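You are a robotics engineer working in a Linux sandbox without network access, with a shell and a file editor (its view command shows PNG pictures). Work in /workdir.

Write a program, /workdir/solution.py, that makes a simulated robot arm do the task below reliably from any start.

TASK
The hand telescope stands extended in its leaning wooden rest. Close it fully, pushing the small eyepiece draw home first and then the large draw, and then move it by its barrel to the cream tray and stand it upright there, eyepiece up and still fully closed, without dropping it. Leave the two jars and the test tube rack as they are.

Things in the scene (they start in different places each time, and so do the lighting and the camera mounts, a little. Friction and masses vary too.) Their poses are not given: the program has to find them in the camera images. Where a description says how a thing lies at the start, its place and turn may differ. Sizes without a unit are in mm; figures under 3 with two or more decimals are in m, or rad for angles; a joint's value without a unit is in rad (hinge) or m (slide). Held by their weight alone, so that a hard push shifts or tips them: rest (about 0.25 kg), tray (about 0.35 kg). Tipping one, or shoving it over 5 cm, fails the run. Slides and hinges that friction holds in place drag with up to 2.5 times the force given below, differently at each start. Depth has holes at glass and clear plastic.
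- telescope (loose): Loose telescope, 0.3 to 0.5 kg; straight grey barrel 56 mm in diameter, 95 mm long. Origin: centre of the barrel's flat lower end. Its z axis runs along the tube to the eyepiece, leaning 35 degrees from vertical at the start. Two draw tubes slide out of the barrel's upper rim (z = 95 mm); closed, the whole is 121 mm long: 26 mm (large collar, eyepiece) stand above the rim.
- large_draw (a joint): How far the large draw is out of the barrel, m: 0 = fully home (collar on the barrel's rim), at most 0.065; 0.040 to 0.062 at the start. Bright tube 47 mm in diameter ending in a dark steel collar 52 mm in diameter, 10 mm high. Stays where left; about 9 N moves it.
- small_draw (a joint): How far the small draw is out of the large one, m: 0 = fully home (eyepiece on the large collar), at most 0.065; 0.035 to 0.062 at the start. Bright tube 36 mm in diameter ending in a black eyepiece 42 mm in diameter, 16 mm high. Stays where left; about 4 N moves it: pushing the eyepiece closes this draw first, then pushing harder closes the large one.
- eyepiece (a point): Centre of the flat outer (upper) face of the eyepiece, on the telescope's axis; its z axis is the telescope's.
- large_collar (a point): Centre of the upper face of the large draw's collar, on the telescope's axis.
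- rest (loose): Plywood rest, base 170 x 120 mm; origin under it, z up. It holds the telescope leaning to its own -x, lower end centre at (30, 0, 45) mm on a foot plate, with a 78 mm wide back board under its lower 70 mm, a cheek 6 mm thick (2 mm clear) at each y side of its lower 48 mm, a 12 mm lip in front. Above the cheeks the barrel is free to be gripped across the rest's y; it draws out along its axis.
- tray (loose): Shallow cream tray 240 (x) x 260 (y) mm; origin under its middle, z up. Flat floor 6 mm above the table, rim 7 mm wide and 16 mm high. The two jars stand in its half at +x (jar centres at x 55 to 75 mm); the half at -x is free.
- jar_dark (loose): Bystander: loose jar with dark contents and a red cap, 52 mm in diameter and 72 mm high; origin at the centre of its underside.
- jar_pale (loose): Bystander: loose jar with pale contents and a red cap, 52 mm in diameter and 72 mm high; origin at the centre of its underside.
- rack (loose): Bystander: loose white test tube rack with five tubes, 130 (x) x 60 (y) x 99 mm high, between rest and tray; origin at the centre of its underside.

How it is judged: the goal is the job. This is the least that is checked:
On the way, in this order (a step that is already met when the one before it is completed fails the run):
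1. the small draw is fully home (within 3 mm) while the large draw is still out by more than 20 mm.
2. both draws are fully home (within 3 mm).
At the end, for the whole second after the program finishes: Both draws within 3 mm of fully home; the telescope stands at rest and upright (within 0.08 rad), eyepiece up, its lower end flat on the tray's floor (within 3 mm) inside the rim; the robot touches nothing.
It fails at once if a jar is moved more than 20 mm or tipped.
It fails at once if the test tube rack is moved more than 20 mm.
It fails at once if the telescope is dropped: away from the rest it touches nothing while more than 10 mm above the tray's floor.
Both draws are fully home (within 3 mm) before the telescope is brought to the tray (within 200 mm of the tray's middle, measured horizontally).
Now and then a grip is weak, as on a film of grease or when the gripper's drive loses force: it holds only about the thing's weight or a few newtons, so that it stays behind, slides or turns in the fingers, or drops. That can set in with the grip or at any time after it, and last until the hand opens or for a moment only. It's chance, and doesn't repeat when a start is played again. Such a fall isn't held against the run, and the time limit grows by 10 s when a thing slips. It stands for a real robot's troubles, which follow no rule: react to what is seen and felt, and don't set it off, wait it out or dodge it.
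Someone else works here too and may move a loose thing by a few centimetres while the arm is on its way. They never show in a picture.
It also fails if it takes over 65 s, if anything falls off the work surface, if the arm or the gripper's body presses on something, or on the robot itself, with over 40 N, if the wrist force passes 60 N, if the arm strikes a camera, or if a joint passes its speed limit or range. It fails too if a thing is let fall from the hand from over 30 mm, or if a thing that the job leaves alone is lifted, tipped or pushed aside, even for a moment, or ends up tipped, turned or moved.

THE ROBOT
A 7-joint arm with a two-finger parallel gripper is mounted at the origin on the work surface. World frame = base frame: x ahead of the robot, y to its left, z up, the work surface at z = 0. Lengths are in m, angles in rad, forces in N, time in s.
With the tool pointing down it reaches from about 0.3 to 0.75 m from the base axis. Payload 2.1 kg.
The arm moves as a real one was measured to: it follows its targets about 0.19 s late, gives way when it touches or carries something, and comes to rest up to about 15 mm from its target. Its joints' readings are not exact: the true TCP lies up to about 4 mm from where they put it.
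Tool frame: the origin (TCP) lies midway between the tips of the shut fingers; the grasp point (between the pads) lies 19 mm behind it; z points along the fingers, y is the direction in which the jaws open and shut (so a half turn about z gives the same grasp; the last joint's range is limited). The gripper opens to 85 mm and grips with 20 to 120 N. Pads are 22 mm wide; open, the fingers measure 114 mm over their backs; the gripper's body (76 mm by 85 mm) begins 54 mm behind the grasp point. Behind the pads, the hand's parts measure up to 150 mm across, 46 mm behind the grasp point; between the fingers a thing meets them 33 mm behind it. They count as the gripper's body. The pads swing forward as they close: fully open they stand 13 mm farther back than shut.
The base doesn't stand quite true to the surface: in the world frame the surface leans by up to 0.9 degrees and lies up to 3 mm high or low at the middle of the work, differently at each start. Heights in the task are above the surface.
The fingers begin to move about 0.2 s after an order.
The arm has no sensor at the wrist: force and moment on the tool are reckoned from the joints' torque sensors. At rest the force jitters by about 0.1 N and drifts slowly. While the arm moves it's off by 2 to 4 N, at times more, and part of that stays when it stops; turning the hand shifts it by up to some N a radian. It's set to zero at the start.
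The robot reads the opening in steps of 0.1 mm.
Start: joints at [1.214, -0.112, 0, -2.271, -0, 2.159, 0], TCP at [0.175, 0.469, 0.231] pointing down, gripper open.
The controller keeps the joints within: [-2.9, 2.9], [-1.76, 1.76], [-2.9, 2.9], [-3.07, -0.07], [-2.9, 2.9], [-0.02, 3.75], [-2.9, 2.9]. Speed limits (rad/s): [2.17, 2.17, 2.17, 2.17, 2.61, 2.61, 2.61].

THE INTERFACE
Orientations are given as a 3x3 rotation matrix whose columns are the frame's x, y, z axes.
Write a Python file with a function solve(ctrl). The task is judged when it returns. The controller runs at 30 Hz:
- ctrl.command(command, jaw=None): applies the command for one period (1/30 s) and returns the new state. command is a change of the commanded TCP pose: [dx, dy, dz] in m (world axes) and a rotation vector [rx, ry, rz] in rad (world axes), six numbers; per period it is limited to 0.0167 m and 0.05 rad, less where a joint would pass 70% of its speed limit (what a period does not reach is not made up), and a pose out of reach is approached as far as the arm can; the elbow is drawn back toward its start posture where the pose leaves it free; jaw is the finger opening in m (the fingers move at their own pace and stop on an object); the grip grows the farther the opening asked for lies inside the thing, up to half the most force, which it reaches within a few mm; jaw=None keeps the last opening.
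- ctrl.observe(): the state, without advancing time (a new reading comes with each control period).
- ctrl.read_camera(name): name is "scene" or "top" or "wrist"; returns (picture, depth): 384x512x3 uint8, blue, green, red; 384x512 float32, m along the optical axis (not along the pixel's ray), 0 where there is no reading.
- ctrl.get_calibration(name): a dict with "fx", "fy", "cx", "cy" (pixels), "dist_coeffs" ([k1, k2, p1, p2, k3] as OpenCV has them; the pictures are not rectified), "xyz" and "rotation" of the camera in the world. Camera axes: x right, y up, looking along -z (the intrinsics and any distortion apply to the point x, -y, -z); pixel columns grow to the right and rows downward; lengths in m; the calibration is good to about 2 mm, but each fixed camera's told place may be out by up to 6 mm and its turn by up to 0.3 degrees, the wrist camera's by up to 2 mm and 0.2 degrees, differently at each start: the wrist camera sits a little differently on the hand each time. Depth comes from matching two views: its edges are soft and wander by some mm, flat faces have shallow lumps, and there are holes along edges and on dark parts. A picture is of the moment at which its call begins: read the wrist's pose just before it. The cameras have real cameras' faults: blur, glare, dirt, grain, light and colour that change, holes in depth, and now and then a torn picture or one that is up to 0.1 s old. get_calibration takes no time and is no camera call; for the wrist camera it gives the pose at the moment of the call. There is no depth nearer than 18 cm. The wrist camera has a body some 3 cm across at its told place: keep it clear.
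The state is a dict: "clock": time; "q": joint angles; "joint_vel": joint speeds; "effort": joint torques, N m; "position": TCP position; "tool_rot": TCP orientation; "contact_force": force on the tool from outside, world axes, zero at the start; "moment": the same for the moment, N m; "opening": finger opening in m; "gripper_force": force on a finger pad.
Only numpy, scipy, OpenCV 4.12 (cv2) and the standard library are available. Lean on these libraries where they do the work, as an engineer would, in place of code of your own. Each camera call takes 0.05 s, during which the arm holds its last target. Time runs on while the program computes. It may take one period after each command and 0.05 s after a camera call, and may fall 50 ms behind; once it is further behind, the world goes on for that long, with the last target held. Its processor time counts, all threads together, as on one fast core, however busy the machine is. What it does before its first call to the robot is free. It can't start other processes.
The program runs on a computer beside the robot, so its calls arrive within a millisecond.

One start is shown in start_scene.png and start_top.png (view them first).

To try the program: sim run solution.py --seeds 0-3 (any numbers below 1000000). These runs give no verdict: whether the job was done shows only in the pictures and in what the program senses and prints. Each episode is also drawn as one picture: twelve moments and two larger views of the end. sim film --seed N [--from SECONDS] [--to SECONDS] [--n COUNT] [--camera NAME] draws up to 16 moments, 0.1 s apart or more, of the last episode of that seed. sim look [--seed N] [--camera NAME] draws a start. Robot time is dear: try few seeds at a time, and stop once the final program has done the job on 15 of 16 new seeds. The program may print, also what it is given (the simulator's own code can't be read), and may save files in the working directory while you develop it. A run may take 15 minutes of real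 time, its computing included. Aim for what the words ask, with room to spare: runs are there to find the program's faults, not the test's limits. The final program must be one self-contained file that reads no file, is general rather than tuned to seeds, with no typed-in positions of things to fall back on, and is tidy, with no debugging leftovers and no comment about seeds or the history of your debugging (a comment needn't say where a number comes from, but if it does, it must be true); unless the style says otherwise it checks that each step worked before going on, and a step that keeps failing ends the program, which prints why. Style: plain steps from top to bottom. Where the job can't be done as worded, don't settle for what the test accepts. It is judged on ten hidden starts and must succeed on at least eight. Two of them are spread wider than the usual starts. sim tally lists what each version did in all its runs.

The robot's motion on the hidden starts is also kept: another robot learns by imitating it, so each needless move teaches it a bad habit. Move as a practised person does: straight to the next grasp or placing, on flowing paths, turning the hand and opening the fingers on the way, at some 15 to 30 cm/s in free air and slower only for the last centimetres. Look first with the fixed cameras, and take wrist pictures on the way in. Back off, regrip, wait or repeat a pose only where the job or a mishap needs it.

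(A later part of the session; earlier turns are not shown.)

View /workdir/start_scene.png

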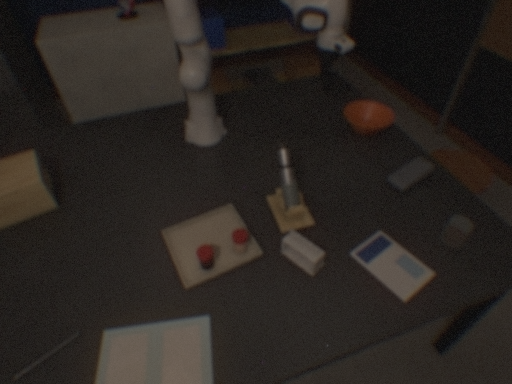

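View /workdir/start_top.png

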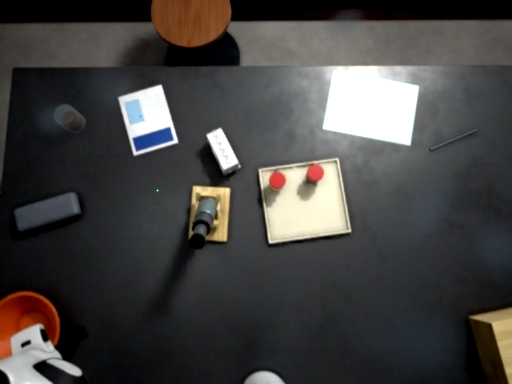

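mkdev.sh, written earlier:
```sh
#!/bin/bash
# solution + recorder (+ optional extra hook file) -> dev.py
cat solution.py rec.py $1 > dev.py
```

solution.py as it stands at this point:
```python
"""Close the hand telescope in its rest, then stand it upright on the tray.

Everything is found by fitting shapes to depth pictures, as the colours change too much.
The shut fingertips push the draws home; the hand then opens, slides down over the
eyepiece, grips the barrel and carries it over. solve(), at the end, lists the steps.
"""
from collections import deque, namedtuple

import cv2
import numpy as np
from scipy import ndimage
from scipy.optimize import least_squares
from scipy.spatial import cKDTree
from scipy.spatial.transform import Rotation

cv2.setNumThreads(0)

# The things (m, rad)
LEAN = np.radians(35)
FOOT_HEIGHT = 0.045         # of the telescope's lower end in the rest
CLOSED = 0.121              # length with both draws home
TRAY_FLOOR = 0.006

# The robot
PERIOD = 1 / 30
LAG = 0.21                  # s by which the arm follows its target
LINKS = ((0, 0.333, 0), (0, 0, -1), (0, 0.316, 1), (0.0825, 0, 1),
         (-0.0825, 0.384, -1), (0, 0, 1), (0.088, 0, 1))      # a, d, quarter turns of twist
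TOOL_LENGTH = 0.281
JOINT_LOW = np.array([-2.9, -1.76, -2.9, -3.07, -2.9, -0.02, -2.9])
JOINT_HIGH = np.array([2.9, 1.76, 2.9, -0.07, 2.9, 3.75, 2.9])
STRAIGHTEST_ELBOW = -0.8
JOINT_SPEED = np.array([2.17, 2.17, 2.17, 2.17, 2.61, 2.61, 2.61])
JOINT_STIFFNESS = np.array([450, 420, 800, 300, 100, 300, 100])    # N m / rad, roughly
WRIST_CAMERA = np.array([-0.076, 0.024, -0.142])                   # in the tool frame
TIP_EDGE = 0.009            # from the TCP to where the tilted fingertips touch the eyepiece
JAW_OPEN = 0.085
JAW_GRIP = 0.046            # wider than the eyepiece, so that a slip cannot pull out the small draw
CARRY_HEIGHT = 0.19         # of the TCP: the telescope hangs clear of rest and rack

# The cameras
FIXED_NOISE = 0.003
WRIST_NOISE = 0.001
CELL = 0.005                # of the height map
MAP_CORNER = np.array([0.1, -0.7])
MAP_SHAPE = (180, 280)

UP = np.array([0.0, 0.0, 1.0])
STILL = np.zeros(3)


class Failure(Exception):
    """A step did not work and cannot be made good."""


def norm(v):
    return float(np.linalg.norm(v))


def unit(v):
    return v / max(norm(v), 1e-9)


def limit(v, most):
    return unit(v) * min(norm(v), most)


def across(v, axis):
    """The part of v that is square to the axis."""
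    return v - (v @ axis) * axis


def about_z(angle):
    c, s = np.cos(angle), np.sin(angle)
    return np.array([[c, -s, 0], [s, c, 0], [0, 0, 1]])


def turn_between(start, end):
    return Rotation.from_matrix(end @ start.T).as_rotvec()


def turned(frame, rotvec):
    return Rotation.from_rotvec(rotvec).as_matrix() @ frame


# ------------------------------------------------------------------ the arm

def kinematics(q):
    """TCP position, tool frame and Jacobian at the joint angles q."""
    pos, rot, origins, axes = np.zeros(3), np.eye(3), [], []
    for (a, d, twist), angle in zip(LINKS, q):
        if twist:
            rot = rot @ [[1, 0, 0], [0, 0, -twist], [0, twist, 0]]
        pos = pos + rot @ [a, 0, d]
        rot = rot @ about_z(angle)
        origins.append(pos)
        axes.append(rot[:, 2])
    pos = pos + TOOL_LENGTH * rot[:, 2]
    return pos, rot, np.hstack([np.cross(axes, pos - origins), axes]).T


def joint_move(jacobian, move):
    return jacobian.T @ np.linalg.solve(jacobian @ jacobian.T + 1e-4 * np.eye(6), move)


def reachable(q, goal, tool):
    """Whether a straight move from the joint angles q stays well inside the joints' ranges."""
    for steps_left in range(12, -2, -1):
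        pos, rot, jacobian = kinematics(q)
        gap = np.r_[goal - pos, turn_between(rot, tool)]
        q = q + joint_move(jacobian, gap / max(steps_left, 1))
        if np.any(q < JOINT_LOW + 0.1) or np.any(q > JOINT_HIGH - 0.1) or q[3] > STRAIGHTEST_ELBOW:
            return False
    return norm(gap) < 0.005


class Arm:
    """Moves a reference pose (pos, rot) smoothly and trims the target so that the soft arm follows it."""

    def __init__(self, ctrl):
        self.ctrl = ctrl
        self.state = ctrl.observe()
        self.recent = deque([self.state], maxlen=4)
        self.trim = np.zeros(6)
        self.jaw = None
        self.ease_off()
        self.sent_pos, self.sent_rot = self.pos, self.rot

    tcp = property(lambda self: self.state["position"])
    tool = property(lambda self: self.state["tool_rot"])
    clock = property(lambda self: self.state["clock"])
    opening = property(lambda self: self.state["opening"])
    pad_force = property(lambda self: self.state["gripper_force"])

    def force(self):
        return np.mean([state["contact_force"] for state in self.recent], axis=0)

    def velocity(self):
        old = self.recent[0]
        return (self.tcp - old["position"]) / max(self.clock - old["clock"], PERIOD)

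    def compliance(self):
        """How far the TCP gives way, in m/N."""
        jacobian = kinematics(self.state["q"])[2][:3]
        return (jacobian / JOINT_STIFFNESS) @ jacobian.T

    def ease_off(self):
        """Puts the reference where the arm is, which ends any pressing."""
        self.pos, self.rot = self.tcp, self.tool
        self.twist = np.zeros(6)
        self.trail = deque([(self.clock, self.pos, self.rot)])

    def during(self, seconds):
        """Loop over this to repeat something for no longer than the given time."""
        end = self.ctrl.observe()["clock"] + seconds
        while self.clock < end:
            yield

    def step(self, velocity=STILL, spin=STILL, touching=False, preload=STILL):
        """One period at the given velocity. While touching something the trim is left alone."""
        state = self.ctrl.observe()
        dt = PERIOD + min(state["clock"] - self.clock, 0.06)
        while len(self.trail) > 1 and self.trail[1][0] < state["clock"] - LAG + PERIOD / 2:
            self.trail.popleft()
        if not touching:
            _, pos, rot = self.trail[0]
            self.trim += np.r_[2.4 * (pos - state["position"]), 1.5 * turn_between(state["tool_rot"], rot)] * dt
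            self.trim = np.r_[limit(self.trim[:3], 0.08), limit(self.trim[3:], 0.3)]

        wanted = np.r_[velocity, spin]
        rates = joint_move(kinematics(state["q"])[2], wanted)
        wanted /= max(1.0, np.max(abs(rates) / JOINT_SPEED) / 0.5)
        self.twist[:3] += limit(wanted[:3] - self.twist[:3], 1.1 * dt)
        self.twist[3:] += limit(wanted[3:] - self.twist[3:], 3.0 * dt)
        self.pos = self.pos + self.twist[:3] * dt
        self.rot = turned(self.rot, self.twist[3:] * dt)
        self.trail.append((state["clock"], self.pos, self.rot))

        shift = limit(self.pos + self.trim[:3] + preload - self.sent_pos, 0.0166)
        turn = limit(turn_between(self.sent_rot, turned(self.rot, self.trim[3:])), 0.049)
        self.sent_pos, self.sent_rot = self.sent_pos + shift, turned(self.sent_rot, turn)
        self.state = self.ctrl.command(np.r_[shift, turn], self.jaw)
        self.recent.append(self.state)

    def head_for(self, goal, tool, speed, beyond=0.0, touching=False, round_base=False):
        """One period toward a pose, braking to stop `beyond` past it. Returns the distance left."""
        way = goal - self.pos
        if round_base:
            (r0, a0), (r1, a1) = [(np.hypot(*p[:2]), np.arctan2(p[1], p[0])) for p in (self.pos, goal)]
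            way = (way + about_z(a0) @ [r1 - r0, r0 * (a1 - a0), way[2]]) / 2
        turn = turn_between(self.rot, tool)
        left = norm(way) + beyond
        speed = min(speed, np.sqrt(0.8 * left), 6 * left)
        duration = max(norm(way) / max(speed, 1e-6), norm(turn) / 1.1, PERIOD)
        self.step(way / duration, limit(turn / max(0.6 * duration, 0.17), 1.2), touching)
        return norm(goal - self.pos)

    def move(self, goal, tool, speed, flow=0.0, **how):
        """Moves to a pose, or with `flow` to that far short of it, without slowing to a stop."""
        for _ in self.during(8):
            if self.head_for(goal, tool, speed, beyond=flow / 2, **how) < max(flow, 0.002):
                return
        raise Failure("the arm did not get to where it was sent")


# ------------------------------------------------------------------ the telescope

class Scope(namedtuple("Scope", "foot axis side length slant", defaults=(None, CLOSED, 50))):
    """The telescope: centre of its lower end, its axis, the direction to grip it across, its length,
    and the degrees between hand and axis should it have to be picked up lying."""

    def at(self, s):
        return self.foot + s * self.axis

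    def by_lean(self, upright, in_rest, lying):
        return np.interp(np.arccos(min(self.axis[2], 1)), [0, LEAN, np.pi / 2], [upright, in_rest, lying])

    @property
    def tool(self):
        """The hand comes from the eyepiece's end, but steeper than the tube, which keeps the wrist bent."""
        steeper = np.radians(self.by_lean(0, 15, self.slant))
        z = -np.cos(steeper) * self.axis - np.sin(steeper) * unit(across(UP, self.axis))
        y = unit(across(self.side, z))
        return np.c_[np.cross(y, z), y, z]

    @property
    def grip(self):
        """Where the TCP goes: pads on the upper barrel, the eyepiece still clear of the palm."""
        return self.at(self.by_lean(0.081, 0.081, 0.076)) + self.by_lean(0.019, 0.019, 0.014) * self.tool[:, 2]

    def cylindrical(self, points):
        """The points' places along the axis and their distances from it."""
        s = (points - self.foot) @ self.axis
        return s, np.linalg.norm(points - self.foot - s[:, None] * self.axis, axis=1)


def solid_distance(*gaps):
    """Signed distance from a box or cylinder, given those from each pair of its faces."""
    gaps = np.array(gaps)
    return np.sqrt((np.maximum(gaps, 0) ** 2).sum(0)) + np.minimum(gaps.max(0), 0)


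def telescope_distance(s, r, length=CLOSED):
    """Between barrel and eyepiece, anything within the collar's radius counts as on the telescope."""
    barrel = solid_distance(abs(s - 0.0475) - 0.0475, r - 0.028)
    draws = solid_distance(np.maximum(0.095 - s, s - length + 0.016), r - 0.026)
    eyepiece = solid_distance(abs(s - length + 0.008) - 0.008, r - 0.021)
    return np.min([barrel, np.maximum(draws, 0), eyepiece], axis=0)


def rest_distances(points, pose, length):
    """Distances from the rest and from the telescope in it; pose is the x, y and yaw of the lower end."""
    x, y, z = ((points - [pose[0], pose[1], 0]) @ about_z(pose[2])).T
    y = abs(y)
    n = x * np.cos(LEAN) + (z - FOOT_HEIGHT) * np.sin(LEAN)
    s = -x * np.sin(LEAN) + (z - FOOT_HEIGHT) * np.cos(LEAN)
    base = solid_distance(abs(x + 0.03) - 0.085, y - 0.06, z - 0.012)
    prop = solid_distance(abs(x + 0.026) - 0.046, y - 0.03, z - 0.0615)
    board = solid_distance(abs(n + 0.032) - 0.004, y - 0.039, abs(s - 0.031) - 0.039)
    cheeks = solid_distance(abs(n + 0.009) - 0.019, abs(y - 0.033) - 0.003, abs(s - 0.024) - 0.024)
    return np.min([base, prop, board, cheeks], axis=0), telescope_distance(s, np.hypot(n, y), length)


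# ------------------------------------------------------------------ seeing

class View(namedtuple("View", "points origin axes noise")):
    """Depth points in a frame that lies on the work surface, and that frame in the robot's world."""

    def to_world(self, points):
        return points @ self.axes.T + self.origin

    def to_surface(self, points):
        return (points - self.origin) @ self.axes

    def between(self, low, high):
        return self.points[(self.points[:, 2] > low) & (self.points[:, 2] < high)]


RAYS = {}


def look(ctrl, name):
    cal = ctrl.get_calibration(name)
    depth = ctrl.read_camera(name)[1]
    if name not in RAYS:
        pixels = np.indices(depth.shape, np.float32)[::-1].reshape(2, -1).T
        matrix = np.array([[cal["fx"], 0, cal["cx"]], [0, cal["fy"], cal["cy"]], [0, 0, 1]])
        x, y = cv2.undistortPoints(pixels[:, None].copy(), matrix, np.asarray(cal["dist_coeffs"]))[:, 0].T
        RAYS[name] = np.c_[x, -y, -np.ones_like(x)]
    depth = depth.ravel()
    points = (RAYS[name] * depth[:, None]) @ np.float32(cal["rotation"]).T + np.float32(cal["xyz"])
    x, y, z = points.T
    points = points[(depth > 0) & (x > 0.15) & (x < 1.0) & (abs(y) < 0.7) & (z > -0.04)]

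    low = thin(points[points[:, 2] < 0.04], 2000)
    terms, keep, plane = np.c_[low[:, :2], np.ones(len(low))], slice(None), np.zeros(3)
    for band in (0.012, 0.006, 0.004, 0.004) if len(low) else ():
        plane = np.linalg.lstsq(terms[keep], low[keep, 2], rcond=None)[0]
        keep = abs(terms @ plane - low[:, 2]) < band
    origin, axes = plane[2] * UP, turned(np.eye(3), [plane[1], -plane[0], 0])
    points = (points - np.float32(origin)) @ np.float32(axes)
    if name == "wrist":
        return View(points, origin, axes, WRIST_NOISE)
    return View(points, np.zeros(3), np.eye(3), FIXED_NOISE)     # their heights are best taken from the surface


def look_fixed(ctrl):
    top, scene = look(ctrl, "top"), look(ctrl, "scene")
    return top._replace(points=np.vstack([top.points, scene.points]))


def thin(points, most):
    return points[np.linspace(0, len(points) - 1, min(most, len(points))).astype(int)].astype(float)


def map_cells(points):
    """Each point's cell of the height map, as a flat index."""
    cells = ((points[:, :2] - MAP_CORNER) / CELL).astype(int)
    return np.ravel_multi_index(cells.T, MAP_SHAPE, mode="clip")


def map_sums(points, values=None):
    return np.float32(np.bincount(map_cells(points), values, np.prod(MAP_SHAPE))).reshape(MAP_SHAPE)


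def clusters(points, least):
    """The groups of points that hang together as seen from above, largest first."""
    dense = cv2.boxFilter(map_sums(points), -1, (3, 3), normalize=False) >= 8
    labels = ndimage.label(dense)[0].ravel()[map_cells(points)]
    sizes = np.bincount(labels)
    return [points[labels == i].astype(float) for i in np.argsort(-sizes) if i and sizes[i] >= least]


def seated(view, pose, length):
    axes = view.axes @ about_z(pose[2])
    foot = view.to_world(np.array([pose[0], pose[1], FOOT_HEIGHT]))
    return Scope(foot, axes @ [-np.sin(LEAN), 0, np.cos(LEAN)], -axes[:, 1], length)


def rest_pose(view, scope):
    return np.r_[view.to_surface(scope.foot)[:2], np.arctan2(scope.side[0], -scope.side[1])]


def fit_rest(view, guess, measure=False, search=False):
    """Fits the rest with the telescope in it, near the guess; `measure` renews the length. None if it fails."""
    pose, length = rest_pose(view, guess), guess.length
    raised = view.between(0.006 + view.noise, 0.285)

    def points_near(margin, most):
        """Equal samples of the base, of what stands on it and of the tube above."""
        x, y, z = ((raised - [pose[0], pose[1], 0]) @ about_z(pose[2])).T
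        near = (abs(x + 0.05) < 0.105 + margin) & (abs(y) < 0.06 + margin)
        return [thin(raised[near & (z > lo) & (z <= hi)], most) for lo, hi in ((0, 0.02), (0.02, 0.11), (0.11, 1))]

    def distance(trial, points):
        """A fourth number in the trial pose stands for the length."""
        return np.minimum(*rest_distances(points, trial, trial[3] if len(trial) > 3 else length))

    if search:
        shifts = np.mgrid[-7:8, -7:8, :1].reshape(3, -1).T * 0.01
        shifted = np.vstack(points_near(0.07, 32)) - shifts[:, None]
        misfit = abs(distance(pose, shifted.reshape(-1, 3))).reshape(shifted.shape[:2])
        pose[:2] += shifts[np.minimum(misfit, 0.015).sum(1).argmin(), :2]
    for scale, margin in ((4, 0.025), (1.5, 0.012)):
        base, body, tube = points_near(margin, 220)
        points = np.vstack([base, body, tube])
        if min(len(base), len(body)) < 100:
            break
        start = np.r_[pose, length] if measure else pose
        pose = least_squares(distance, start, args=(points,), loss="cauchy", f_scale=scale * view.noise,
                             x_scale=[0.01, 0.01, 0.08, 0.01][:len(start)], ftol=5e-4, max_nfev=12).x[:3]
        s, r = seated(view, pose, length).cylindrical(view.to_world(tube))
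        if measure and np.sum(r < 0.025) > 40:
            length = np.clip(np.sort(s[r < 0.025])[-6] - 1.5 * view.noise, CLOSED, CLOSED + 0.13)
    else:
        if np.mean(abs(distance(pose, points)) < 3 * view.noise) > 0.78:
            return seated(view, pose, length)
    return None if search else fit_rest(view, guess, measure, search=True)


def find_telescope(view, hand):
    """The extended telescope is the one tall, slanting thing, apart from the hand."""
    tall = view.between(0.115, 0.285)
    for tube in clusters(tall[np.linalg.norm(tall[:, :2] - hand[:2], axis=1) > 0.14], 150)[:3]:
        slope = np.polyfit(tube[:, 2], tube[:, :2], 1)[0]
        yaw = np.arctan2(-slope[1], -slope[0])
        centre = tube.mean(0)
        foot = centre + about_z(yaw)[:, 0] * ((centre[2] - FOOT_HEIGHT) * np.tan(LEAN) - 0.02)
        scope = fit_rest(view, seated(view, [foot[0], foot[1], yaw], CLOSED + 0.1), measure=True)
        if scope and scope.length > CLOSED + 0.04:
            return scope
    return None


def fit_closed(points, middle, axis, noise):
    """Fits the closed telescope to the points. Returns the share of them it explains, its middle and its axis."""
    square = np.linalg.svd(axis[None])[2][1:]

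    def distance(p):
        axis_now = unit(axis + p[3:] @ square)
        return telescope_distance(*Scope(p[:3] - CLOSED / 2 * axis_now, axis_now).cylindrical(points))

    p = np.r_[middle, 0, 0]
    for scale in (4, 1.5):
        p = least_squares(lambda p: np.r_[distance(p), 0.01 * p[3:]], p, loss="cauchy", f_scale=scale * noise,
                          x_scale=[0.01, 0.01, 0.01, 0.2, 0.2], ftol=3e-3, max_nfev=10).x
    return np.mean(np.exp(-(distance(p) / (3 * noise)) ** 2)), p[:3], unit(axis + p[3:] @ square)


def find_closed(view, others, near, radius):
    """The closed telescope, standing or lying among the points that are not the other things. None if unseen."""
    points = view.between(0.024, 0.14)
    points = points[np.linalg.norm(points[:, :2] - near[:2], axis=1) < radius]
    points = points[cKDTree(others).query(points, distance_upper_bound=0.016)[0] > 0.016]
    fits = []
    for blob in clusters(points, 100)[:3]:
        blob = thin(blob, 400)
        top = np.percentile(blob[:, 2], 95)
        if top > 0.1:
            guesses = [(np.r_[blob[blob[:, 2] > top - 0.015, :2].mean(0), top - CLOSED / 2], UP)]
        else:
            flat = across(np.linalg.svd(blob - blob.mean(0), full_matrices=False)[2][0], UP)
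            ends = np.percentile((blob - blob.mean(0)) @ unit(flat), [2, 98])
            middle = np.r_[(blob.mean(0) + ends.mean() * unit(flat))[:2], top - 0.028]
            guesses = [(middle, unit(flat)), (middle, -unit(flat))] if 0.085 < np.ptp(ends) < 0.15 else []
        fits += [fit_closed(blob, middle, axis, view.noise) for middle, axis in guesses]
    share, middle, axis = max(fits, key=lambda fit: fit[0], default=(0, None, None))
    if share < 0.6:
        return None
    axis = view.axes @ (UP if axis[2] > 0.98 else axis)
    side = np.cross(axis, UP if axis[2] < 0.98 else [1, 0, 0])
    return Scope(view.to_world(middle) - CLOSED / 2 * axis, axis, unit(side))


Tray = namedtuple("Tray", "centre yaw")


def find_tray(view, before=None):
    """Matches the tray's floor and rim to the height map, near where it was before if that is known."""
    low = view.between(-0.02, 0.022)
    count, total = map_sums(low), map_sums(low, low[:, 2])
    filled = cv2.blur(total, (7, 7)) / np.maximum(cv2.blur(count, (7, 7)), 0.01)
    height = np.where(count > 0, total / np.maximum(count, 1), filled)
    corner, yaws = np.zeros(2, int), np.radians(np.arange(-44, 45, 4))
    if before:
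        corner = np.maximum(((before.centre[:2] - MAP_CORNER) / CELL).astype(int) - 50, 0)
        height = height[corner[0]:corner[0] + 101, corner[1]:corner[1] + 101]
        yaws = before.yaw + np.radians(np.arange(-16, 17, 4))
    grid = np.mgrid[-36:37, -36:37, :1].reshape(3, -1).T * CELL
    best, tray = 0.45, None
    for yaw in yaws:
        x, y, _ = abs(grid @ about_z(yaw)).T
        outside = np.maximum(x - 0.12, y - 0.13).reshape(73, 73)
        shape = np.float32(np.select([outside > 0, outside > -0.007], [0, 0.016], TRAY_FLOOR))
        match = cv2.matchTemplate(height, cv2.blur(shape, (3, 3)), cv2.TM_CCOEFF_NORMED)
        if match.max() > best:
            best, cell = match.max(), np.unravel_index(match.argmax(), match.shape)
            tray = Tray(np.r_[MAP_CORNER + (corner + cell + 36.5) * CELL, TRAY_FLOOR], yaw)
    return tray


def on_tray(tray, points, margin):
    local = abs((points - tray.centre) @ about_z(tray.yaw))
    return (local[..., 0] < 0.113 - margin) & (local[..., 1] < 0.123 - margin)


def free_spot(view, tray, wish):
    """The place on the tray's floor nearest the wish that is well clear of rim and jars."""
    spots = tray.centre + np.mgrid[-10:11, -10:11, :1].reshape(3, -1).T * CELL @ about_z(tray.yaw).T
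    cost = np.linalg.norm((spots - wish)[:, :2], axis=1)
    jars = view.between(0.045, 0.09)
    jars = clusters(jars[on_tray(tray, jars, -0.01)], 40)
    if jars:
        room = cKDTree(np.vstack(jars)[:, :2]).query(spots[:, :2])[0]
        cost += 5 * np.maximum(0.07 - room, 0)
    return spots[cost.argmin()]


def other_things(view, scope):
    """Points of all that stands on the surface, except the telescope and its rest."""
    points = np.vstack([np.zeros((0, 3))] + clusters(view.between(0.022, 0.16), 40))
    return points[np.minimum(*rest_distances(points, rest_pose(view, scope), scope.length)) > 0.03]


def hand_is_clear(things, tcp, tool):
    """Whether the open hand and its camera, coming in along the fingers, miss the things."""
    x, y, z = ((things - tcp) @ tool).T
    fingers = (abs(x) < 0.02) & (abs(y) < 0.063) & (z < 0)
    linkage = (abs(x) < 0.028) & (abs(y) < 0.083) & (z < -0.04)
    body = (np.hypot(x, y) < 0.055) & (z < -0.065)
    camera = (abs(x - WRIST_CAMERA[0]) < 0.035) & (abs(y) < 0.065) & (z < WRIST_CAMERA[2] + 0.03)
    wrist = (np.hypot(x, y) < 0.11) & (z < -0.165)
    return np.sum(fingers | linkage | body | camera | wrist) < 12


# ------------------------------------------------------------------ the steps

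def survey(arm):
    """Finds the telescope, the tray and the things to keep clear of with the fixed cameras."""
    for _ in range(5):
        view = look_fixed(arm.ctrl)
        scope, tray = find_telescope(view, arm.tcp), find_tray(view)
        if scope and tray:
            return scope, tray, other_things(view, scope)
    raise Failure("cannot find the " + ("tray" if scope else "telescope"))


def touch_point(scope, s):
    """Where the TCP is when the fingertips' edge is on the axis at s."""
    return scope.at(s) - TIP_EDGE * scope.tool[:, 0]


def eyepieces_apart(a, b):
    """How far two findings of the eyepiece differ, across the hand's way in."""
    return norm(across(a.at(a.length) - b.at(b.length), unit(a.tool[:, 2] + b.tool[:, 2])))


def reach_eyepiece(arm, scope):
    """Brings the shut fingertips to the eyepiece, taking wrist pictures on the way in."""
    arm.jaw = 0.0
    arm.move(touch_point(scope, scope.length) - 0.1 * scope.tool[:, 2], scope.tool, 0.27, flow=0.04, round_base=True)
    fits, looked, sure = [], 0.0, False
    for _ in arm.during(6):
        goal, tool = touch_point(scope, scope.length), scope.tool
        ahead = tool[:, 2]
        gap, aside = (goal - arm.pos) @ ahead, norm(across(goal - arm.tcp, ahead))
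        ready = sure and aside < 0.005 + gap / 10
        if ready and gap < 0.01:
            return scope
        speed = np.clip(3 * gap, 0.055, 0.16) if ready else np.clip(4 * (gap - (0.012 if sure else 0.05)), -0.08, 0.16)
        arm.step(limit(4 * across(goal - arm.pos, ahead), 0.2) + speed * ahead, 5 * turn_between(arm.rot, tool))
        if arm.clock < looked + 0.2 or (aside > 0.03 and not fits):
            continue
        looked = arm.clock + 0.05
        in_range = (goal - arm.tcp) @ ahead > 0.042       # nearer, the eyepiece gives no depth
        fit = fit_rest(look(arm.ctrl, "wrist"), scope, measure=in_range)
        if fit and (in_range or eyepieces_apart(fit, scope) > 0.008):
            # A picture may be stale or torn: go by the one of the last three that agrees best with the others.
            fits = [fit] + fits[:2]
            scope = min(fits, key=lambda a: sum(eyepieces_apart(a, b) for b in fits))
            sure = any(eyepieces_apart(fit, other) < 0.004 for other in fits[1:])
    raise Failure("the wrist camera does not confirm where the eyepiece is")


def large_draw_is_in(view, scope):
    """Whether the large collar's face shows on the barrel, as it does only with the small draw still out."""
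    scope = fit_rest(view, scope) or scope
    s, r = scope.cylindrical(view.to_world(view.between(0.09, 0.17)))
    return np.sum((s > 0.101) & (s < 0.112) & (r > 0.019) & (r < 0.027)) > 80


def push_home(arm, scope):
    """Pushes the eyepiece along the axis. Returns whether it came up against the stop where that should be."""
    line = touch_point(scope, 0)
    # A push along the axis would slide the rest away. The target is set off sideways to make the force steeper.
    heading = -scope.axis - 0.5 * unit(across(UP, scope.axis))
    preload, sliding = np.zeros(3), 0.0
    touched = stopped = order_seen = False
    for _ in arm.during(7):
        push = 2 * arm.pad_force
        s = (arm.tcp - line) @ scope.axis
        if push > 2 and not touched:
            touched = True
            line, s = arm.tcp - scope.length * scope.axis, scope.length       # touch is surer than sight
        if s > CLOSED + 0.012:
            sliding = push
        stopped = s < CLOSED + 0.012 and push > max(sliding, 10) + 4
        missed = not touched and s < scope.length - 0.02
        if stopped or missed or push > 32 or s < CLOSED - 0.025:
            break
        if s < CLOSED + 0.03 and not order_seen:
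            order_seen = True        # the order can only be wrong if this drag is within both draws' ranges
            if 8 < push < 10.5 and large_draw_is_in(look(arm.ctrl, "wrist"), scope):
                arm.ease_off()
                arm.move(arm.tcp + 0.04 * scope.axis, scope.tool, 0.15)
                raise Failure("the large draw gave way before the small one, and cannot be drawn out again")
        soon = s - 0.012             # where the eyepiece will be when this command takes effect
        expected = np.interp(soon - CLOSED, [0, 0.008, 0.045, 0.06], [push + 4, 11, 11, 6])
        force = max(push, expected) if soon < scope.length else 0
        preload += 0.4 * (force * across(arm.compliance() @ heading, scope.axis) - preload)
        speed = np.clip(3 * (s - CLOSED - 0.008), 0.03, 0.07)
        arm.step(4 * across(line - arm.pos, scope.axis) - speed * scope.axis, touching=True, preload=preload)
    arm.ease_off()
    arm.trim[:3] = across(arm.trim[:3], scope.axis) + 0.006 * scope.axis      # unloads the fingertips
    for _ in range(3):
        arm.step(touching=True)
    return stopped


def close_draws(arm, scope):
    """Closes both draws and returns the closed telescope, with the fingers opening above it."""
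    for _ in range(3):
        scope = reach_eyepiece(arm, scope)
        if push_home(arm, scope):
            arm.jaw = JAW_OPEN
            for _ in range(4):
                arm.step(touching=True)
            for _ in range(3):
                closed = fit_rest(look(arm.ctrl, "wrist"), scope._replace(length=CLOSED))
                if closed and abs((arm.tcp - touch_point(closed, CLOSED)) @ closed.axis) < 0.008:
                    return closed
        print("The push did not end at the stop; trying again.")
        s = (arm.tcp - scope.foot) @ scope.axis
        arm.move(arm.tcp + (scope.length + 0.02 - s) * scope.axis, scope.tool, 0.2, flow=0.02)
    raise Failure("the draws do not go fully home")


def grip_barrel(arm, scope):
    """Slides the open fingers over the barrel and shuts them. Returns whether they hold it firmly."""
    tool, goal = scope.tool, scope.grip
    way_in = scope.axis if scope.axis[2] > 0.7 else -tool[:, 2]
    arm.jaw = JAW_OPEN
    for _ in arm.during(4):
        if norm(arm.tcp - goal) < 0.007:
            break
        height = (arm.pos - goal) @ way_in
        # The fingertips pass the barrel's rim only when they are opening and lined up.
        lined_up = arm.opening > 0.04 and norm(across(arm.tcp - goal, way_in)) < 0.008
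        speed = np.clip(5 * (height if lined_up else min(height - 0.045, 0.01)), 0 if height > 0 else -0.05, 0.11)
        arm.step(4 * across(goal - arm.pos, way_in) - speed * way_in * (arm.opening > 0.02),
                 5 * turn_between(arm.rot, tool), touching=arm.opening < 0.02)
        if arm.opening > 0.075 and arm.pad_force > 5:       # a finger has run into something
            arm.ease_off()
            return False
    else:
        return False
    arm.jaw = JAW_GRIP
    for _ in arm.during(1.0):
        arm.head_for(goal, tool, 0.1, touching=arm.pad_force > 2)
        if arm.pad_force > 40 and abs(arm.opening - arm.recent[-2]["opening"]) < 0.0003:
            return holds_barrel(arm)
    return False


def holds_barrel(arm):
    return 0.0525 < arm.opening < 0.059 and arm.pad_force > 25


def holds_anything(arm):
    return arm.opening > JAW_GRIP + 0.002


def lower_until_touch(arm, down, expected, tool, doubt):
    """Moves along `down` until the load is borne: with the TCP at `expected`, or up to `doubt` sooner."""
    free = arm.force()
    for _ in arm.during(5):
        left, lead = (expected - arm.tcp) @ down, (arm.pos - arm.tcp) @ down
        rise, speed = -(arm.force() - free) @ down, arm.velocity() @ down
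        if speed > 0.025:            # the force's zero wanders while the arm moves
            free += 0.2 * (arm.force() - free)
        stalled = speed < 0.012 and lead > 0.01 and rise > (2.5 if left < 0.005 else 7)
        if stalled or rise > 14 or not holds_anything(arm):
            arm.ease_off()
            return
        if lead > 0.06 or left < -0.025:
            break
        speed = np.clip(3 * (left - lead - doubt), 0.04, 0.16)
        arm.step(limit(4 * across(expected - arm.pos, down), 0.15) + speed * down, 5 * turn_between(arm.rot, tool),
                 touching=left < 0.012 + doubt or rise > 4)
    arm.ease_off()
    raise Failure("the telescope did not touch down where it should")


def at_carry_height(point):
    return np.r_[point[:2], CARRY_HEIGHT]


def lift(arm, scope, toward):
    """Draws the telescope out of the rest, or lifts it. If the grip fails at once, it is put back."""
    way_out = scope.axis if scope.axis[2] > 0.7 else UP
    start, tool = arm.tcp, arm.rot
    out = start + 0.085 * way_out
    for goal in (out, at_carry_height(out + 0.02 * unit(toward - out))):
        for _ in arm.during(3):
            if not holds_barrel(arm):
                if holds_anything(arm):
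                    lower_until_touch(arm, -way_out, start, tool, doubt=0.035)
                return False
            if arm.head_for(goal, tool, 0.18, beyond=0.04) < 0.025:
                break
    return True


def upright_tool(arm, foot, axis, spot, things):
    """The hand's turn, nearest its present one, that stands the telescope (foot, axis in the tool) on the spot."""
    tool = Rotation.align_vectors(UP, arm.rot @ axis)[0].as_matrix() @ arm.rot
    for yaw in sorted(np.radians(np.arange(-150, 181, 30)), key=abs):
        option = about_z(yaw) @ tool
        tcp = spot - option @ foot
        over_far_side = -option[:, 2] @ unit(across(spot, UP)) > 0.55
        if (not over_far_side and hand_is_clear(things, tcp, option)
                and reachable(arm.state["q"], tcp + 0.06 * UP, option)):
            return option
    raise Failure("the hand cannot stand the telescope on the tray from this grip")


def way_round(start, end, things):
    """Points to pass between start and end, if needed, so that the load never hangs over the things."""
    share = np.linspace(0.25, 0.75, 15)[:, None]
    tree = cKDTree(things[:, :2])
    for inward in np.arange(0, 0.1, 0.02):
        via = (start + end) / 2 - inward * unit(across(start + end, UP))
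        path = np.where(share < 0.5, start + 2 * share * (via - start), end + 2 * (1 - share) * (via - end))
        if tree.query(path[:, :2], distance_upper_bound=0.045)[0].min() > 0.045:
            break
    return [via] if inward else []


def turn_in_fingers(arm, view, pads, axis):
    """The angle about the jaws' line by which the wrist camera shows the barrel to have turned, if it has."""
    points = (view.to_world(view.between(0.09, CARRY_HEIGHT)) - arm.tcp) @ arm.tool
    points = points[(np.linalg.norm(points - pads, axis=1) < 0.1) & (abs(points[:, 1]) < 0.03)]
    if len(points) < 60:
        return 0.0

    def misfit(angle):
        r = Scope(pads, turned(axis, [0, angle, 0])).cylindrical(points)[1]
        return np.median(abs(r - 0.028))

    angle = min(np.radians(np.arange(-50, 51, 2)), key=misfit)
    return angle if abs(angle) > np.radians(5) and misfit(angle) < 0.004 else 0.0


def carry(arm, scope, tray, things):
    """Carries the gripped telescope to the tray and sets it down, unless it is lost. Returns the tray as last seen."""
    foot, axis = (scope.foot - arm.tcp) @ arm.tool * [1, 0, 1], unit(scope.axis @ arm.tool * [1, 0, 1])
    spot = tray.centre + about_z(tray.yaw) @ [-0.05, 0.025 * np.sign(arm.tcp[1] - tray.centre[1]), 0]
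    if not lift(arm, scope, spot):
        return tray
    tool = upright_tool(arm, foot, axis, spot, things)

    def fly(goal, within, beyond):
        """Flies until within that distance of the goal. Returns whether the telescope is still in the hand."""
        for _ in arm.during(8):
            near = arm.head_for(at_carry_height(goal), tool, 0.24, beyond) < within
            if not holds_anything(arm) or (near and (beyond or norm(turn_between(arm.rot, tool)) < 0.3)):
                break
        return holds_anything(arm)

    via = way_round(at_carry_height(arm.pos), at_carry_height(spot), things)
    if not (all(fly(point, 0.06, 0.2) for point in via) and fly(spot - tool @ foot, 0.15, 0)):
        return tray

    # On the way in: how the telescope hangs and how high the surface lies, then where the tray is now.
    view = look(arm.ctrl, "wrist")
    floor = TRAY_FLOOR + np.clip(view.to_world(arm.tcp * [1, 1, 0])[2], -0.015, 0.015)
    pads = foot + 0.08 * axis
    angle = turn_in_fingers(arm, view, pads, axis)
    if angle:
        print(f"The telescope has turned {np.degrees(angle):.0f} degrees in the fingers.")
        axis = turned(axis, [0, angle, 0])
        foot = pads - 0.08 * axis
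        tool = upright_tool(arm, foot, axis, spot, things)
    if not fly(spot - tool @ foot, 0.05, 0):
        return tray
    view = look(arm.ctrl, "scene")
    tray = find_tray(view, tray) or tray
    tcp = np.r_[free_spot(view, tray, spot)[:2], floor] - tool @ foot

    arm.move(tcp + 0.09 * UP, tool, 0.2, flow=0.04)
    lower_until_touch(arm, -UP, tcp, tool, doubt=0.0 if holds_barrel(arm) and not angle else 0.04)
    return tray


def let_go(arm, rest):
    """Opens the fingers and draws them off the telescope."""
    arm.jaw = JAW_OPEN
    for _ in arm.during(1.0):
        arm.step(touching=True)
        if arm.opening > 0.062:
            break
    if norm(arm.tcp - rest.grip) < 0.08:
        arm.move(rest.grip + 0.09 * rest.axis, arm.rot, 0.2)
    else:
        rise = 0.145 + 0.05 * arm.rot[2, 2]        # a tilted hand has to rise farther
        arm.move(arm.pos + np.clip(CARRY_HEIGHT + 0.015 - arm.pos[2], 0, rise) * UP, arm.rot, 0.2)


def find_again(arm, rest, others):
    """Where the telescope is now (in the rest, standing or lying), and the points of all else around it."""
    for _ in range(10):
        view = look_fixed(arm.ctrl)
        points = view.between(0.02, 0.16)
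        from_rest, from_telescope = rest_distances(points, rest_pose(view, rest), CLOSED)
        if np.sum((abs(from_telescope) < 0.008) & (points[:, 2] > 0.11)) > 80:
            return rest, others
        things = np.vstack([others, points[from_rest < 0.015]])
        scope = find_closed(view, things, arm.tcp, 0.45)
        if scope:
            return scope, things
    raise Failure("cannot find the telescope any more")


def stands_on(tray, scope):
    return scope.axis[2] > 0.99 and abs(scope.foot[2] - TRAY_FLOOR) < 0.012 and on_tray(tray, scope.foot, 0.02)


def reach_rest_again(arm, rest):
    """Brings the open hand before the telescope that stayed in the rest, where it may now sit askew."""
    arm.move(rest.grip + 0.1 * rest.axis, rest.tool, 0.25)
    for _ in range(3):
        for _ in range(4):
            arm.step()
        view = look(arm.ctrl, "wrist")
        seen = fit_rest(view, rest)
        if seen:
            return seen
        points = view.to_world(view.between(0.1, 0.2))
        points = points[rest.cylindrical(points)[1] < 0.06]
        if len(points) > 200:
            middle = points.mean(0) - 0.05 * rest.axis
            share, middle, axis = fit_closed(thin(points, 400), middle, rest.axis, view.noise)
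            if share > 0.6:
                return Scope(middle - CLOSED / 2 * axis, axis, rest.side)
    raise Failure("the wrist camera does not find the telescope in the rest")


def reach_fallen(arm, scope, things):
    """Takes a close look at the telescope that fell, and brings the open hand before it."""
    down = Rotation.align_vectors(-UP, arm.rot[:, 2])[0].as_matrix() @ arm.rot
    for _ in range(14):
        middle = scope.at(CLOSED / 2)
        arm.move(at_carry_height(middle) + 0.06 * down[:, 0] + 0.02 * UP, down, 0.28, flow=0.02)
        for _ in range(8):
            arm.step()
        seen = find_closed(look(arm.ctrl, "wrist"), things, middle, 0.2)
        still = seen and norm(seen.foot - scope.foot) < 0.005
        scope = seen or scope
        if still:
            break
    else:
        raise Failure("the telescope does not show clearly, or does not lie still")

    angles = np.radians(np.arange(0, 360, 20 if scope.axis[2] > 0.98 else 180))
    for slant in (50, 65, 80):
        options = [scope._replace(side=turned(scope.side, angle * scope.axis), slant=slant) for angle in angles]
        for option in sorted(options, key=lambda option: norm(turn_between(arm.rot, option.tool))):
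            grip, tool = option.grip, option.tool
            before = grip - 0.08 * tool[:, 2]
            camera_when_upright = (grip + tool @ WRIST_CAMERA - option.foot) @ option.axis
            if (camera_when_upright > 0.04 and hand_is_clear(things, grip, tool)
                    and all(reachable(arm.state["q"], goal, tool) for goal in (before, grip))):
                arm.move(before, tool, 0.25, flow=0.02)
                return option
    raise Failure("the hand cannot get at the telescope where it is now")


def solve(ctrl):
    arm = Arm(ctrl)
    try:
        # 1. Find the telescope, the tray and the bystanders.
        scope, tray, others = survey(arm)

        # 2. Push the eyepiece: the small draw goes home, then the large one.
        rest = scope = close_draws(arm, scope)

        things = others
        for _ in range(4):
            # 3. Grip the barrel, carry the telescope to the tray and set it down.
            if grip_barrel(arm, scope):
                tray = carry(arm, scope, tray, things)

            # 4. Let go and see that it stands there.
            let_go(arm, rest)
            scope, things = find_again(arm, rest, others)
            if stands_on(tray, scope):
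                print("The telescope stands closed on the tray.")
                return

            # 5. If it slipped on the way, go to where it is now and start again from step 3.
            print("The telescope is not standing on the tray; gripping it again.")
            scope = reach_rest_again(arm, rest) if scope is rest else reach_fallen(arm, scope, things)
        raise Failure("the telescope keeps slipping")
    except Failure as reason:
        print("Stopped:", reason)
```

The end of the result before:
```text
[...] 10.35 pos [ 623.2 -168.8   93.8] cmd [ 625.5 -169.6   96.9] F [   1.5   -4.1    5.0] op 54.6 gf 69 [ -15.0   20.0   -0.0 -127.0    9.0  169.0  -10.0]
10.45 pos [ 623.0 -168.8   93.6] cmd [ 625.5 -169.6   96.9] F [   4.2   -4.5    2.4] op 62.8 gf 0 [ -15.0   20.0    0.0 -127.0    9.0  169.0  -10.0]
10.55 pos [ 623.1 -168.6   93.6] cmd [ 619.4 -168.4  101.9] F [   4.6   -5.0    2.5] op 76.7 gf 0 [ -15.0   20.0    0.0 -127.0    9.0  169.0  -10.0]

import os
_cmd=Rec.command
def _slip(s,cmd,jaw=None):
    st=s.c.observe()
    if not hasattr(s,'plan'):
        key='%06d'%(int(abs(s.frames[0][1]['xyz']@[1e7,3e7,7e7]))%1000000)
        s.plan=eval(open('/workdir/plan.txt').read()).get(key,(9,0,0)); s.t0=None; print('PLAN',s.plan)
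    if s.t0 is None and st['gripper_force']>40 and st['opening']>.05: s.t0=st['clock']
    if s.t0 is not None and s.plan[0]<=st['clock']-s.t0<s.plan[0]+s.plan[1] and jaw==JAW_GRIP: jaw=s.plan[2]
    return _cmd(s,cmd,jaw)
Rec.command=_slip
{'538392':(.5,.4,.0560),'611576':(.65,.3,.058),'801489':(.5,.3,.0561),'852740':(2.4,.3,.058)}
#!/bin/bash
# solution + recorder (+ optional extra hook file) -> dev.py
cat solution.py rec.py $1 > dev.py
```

```bash
cd /workdir && cp solution.py sol_prev.py && python3 - <<'E'
s=open('solution.py').read()
def rep(a,b):
    global s
    assert s.count(a)==1,a
    s=s.replace(a,b)
rep('''    free = arm.force()
    for _ in arm.during(5):
        left, lead = (expected - arm.tcp) @ down, (arm.pos - arm.tcp) @ down
        rise, speed = -(arm.force() - free) @ down, arm.velocity() @ down
''','''    free = arm.force()
    gauge = UP / down[2]             # progress is told by height alone, as a slanting push may slide the rest along
    for _ in arm.during(5):
        left, lead = (expected - arm.tcp) @ gauge, (arm.pos - arm.tcp) @ gauge
        rise, speed = (arm.force() - free)[2], arm.velocity() @ gauge
''')
rep('''    tool = upright_tool(arm, foot, axis, spot, things)

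    def fly(goal, within, beyond):
        """Flies until within that distance of the goal. Returns whether the telescope is still in the hand."""
        for _ in arm.during(8):
            near = arm.head_for(at_carry_height(goal), tool, 0.24, beyond) < within
''','''    tool = upright_tool(arm, foot, axis, spot, things)
    firm = []

    def fly(goal, within, beyond):
        """Flies until within that distance of the goal. Returns whether the telescope is still in the hand."""
        for _ in arm.during(8):
            near = arm.head_for(at_carry_height(goal), tool, 0.24, beyond) < within
            firm.append(holds_barrel(arm))
''')
rep("doubt=0.0 if holds_barrel(arm) and not angle else 0.04)","doubt=0.0 if all(firm) and holds_barrel(arm) and not angle else 0.04)")
open('solution.py','w').write(s)
E
awk 'length>120' solution.py; sed -n 355,558p solution.py
echo "{'787392':(.25,.1,.0560),'538392':(0,.6,.0565)}" > plan.txt; ./mkdev.sh hook_slip.py; sim run dev.py --seeds 106,13 2>&1 | tail -40
```

```text
    def distance(trial, points):
        """A fourth number in the trial pose stands for the length."""
        return np.minimum(*rest_distances(points, trial, trial[3] if len(trial) > 3 else length))

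    if search:
        shifts = np.mgrid[-7:8, -7:8, :1].reshape(3, -1).T * 0.01
        shifted = np.vstack(points_near(0.07, 32)) - shifts[:, None]
        misfit = abs(distance(pose, shifted.reshape(-1, 3))).reshape(shifted.shape[:2])
        pose[:2] += shifts[np.minimum(misfit, 0.015).sum(1).argmin(), :2]
    for scale, margin in ((4, 0.025), (1.5, 0.012)):
        base, body, tube = points_near(margin, 220)
        points = np.vstack([base, body, tube])
        if min(len(base), len(body)) < 100:
            break
        start = np.r_[pose, length] if measure else pose
        pose = least_squares(distance, start, args=(points,), loss="cauchy", f_scale=scale * view.noise,
                             x_scale=[0.01, 0.01, 0.08, 0.01][:len(start)], ftol=5e-4, max_nfev=12).x[:3]
        s, r = seated(view, pose, length).cylindrical(view.to_world(tube))
        if measure and np.sum(r < 0.025) > 40:
            length = np.clip(np.sort(s[r < 0.025])[-6] - 1.5 * view.noise, CLOSED, CLOSED + 0.13)
    else:
        if np.mean(abs(distance(pose, points)) < 3 * view.noise) > 0.78:
            return seated(view, pose, length)
    return None if search else fit_rest(view, guess, measure, search=True)


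def find_telescope(view, hand):
    """The extended telescope is the one tall, slanting thing, apart from the hand."""
    tall = view.between(0.115, 0.285)
    for tube in clusters(tall[np.linalg.norm(tall[:, :2] - hand[:2], axis=1) > 0.14], 150)[:3]:
        slope = np.polyfit(tube[:, 2], tube[:, :2], 1)[0]
        yaw = np.arctan2(-slope[1], -slope[0])
        centre = tube.mean(0)
        foot = centre + about_z(yaw)[:, 0] * ((centre[2] - FOOT_HEIGHT) * np.tan(LEAN) - 0.02)
        scope = fit_rest(view, seated(view, [foot[0], foot[1], yaw], CLOSED + 0.1), measure=True)
        if scope and scope.length > CLOSED + 0.04:
            return scope
    return None


def fit_closed(points, middle, axis, noise):
    """Fits the closed telescope to the points. Returns the share of them it explains, its middle and its axis."""
    square = np.linalg.svd(axis[None])[2][1:]

    def distance(p):
        axis_now = unit(axis + p[3:] @ square)
        return telescope_distance(*Scope(p[:3] - CLOSED / 2 * axis_now, axis_now).cylindrical(points))

    p = np.r_[middle, 0, 0]
    for scale in (4, 1.5):
        p = least_squares(lambda p: np.r_[distance(p), 0.01 * p[3:]], p, loss="cauchy", f_scale=scale * noise,
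                          x_scale=[0.01, 0.01, 0.01, 0.2, 0.2], ftol=3e-3, max_nfev=10).x
    return np.mean(np.exp(-(distance(p) / (3 * noise)) ** 2)), p[:3], unit(axis + p[3:] @ square)


def find_closed(view, others, near, radius):
    """The closed telescope, standing or lying among the points that are not the other things. None if unseen."""
    points = view.between(0.024, 0.14)
    points = points[np.linalg.norm(points[:, :2] - near[:2], axis=1) < radius]
    points = points[cKDTree(others).query(points, distance_upper_bound=0.016)[0] > 0.016]
    fits = []
    for blob in clusters(points, 100)[:3]:
        blob = thin(blob, 400)
        top = np.percentile(blob[:, 2], 95)
        if top > 0.1:
            guesses = [(np.r_[blob[blob[:, 2] > top - 0.015, :2].mean(0), top - CLOSED / 2], UP)]
        else:
            flat = across(np.linalg.svd(blob - blob.mean(0), full_matrices=False)[2][0], UP)
            ends = np.percentile((blob - blob.mean(0)) @ unit(flat), [2, 98])
            middle = np.r_[(blob.mean(0) + ends.mean() * unit(flat))[:2], top - 0.028]
            guesses = [(middle, unit(flat)), (middle, -unit(flat))] if 0.085 < np.ptp(ends) < 0.15 else []
        fits += [fit_closed(blob, middle, axis, view.noise) for middle, axis in guesses]
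    share, middle, axis = max(fits, key=lambda fit: fit[0], default=(0, None, None))
    if share < 0.6:
        return None
    axis = view.axes @ (UP if axis[2] > 0.98 else axis)
    side = np.cross(axis, UP if axis[2] < 0.98 else [1, 0, 0])
    return Scope(view.to_world(middle) - CLOSED / 2 * axis, axis, unit(side))


Tray = namedtuple("Tray", "centre yaw")


def find_tray(view, before=None):
    """Matches the tray's floor and rim to the height map, near where it was before if that is known."""
    low = view.between(-0.02, 0.022)
    count, total = map_sums(low), map_sums(low, low[:, 2])
    filled = cv2.blur(total, (7, 7)) / np.maximum(cv2.blur(count, (7, 7)), 0.01)
    height = np.where(count > 0, total / np.maximum(count, 1), filled)
    corner, yaws = np.zeros(2, int), np.radians(np.arange(-44, 45, 4))
    if before:
        corner = np.maximum(((before.centre[:2] - MAP_CORNER) / CELL).astype(int) - 50, 0)
        height = height[corner[0]:corner[0] + 101, corner[1]:corner[1] + 101]
        yaws = before.yaw + np.radians(np.arange(-16, 17, 4))
    grid = np.mgrid[-36:37, -36:37, :1].reshape(3, -1).T * CELL
    best, tray = 0.45, None
    for yaw in yaws:
        x, y, _ = abs(grid @ about_z(yaw)).T
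        outside = np.maximum(x - 0.12, y - 0.13).reshape(73, 73)
        shape = np.float32(np.select([outside > 0, outside > -0.007], [0, 0.016], TRAY_FLOOR))
        match = cv2.matchTemplate(height, cv2.blur(shape, (3, 3)), cv2.TM_CCOEFF_NORMED)
        if match.max() > best:
            best, cell = match.max(), np.unravel_index(match.argmax(), match.shape)
            tray = Tray(np.r_[MAP_CORNER + (corner + cell + 36.5) * CELL, TRAY_FLOOR], yaw)
    return tray


def on_tray(tray, points, margin):
    local = abs((points - tray.centre) @ about_z(tray.yaw))
    return (local[..., 0] < 0.113 - margin) & (local[..., 1] < 0.123 - margin)


def free_spot(view, tray, wish):
    """The place on the tray's floor nearest the wish that is well clear of rim and jars."""
    spots = tray.centre + np.mgrid[-10:11, -10:11, :1].reshape(3, -1).T * CELL @ about_z(tray.yaw).T
    cost = np.linalg.norm((spots - wish)[:, :2], axis=1)
    jars = view.between(0.045, 0.09)
    jars = clusters(jars[on_tray(tray, jars, -0.01)], 40)
    if jars:
        room = cKDTree(np.vstack(jars)[:, :2]).query(spots[:, :2])[0]
        cost += 5 * np.maximum(0.07 - room, 0)
    return spots[cost.argmin()]


def other_things(view, scope):
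    """Points of all that stands on the surface, except the telescope and its rest."""
    points = np.vstack([np.zeros((0, 3))] + clusters(view.between(0.022, 0.16), 40))
    return points[np.minimum(*rest_distances(points, rest_pose(view, scope), scope.length)) > 0.03]


def hand_is_clear(things, tcp, tool):
    """Whether the open hand and its camera, coming in along the fingers, miss the things."""
    x, y, z = ((things - tcp) @ tool).T
    fingers = (abs(x) < 0.02) & (abs(y) < 0.063) & (z < 0)
    linkage = (abs(x) < 0.028) & (abs(y) < 0.083) & (z < -0.04)
    body = (np.hypot(x, y) < 0.055) & (z < -0.065)
    camera = (abs(x - WRIST_CAMERA[0]) < 0.035) & (abs(y) < 0.065) & (z < WRIST_CAMERA[2] + 0.03)
    wrist = (np.hypot(x, y) < 0.11) & (z < -0.165)
    return np.sum(fingers | linkage | body | camera | wrist) < 12


# ------------------------------------------------------------------ the steps

def survey(arm):
    """Finds the telescope, the tray and the things to keep clear of with the fixed cameras."""
    for _ in range(5):
        view = look_fixed(arm.ctrl)
        scope, tray = find_telescope(view, arm.tcp), find_tray(view)
        if scope and tray:
            return scope, tray, other_things(view, scope)
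    raise Failure("cannot find the " + ("tray" if scope else "telescope"))


def touch_point(scope, s):
    """Where the TCP is when the fingertips' edge is on the axis at s."""
    return scope.at(s) - TIP_EDGE * scope.tool[:, 0]


def eyepieces_apart(a, b):
    """How far two findings of the eyepiece differ, across the hand's way in."""
    return norm(across(a.at(a.length) - b.at(b.length), unit(a.tool[:, 2] + b.tool[:, 2])))


def reach_eyepiece(arm, scope):
    """Brings the shut fingertips to the eyepiece, taking wrist pictures on the way in."""
    arm.jaw = 0.0
    arm.move(touch_point(scope, scope.length) - 0.1 * scope.tool[:, 2], scope.tool, 0.27, flow=0.04, round_base=True)
    fits, looked, sure = [], 0.0, False
    for _ in arm.during(6):
        goal, tool = touch_point(scope, scope.length), scope.tool
        ahead = tool[:, 2]
        gap, aside = (goal - arm.pos) @ ahead, norm(across(goal - arm.tcp, ahead))
        ready = sure and aside < 0.005 + gap / 10
        if ready and gap < 0.01:
            return scope
        speed = np.clip(3 * gap, 0.055, 0.16) if ready else np.clip(4 * (gap - (0.012 if sure else 0.05)), -0.08, 0.16)
        arm.step(limit(4 * across(goal - arm.pos, ahead), 0.2) + speed * ahead, 5 * turn_between(arm.rot, tool))
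        if arm.clock < looked + 0.2 or (aside > 0.03 and not fits):
            continue
        looked = arm.clock + 0.05
        in_range = (goal - arm.tcp) @ ahead > 0.042       # nearer, the eyepiece gives no depth
        fit = fit_rest(look(arm.ctrl, "wrist"), scope, measure=in_range)
        if fit and (in_range or eyepieces_apart(fit, scope) > 0.008):
            # A picture may be stale or torn: go by the one of the last three that agrees best with the others.
            fits = [fit] + fits[:2]
            scope = min(fits, key=lambda a: sum(eyepieces_apart(a, b) for b in fits))
            sure = any(eyepieces_apart(fit, other) < 0.004 for other in fits[1:])
    raise Failure("the wrist camera does not confirm where the eyepiece is")


def large_draw_is_in(view, scope):
    """Whether the large collar's face shows on the barrel, as it does only with the small draw still out."""
    scope = fit_rest(view, scope) or scope
    s, r = scope.cylindrical(view.to_world(view.between(0.09, 0.17)))
    return np.sum((s > 0.101) & (s < 0.112) & (r > 0.019) & (r < 0.027)) > 80


def push_home(arm, scope):
    """Pushes the eyepiece along the axis. Returns whether it came up against the stop where that should be."""
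    line = touch_point(scope, 0)
    # A push along the axis would slide the rest away. The target is set off sideways to make the force steeper.
    heading = -scope.axis - 0.5 * unit(across(UP, scope.axis))
    preload, sliding = np.zeros(3), 0.0
    touched = stopped = order_seen = False
    The telescope is not standing on the tray; gripping it again.
      10.28 reach_rest_again -> foot [ 631.9 -169.3   46.6] axis [-0.57  0.11  0.81] yaw -0.202 len 121.0  tcp [ 537. -151.  176.] op 84.9 gf 0.0
      12.00 grip_barrel -> True  tcp [ 596. -163.   93.] op 54.7 gf 64.2
      12.57 lift -> True  tcp [ 576. -160.  126.] op 54.7 gf 64.5
      12.57 way_round -> [array([0.526, 0.08 , 0.19 ])]  tcp [ 576. -160.  126.] op 54.7 gf 64.5
      14.00 turn_in_fingers -> 0.0  tcp [542. 123. 181.] op 54.7 gf 64.3
      15.97 lower_until_touch -> None  tcp [541. 312.  70.] op 54.7 gf 64.9
      15.97 carry -> [587.5 327.5   6. ] -0.14  tcp [541. 312.  70.] op 54.7 gf 64.9
      17.07 find_closed -> foot [542.1 311.8   4.2] axis [0. 0. 1.] yaw 3.142 len 121.0  tcp [545. 313. 169.] op 84.9 gf 0.0
      17.07 find_again -> foot [542.1 311.8   4.2] axis [0. 0. 1.] yaw 3.142 len 121.0 | (7925, 3)  tcp [545. 313. 169.] op 84.9 gf 0.0
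    The telescope stands closed on the tray.
    key 787392
seed 13: ran (17.33 s)
  peaks (forces smoothed over 0.04 s; joint_speed as a share of its limit): {'wrist_N': 21.0, 'joint_speed': 0.36}
  printed:
      0.00 survey -> foot [ 610.7 -110.1   45. ] axis [-0.54  0.2   0.82] yaw -0.358 len 229.3 | [547.5 267.5   6. ] -0.21 | (6555, 3)  tcp [174. 468. 229.] op 85.4 gf 0.0
    PLAN (0, 0.6, 0.0565)
      3.33 reach_eyepiece -> foot [ 610.1 -117.4   49.6] axis [-0.53  0.21  0.82] yaw -0.382 len 231.8  tcp [476. -65. 251.] op 0.0 gf 0.0
      5.73 push_home -> True  tcp [537. -90. 142.] op -0.0 gf 8.7
      5.87 close_draws -> foot [ 610.2 -112.7   47.1] axis [-0.53  0.19  0.82] yaw -0.359 len 121.0  tcp [538. -89. 143.] op 0.0 gf 0.0
      7.42 grip_barrel -> True  tcp [ 577. -100.   92.] op 54.7 gf 64.3
      8.32 lower_until_touch -> None  tcp [570. -97. 122.] op 50.5 gf 61.6
      8.32 lift -> False  tcp [570. -97. 122.] op 50.5 gf 61.6
      8.32 carry -> [547.5 267.5   6. ] -0.21  tcp [570. -97. 122.] op 50.5 gf 61.6
      9.32 find_again -> foot [ 610.2 -112.7   47.1] axis [-0.53  0.19  0.82] yaw -0.359 len 121.0 | (6555, 3)  tcp [539. -83. 168.] op 84.9 gf 0.0
    The telescope is not standing on the tray; gripping it again.
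      9.75 reach_rest_again -> foot [ 611.9 -111.1   47.8] axis [-0.53  0.2   0.82] yaw -0.369 len 121.0  tcp [516. -79. 179.] op 84.9 gf 0.0
      11.47 grip_barrel -> True  tcp [579. -99.  94.] op 54.7 gf 64.6
      12.03 lift -> True  tcp [560. -91. 127.] op 54.7 gf 64.5
      12.03 way_round -> []  tcp [560. -91. 127.] op 54.7 gf 64.5
      12.87 turn_in_fingers -> 0.0  tcp [502.  71. 196.] op 54.7 gf 64.5
      14.83 lower_until_touch -> None  tcp [490. 255.  68.] op 54.7 gf 65.1
      14.83 carry -> [537.5 272.5   6. ] -0.21  tcp [490. 255.  68.] op 54.7 gf 65.1
      15.93 find_closed -> foot [485.8 255.6   4.9] axis [0. 0. 1.] yaw 3.142 len 121.0  tcp [493. 255. 168.] op 84.9 gf 0.0
      15.93 find_again -> foot [485.8 255.6   4.9] axis [0. 0. 1.] yaw 3.142 len 121.0 | (8317, 3)  tcp [493. 255. 168.] op 84.9 gf 0.0
    The telescope stands closed on the tray.
    key 538392
seed 13 drawn, picture: /workdir/pics/film_70_13.png
seed 106 drawn, picture: /workdir/pics/film_70_106.png
2 run
```

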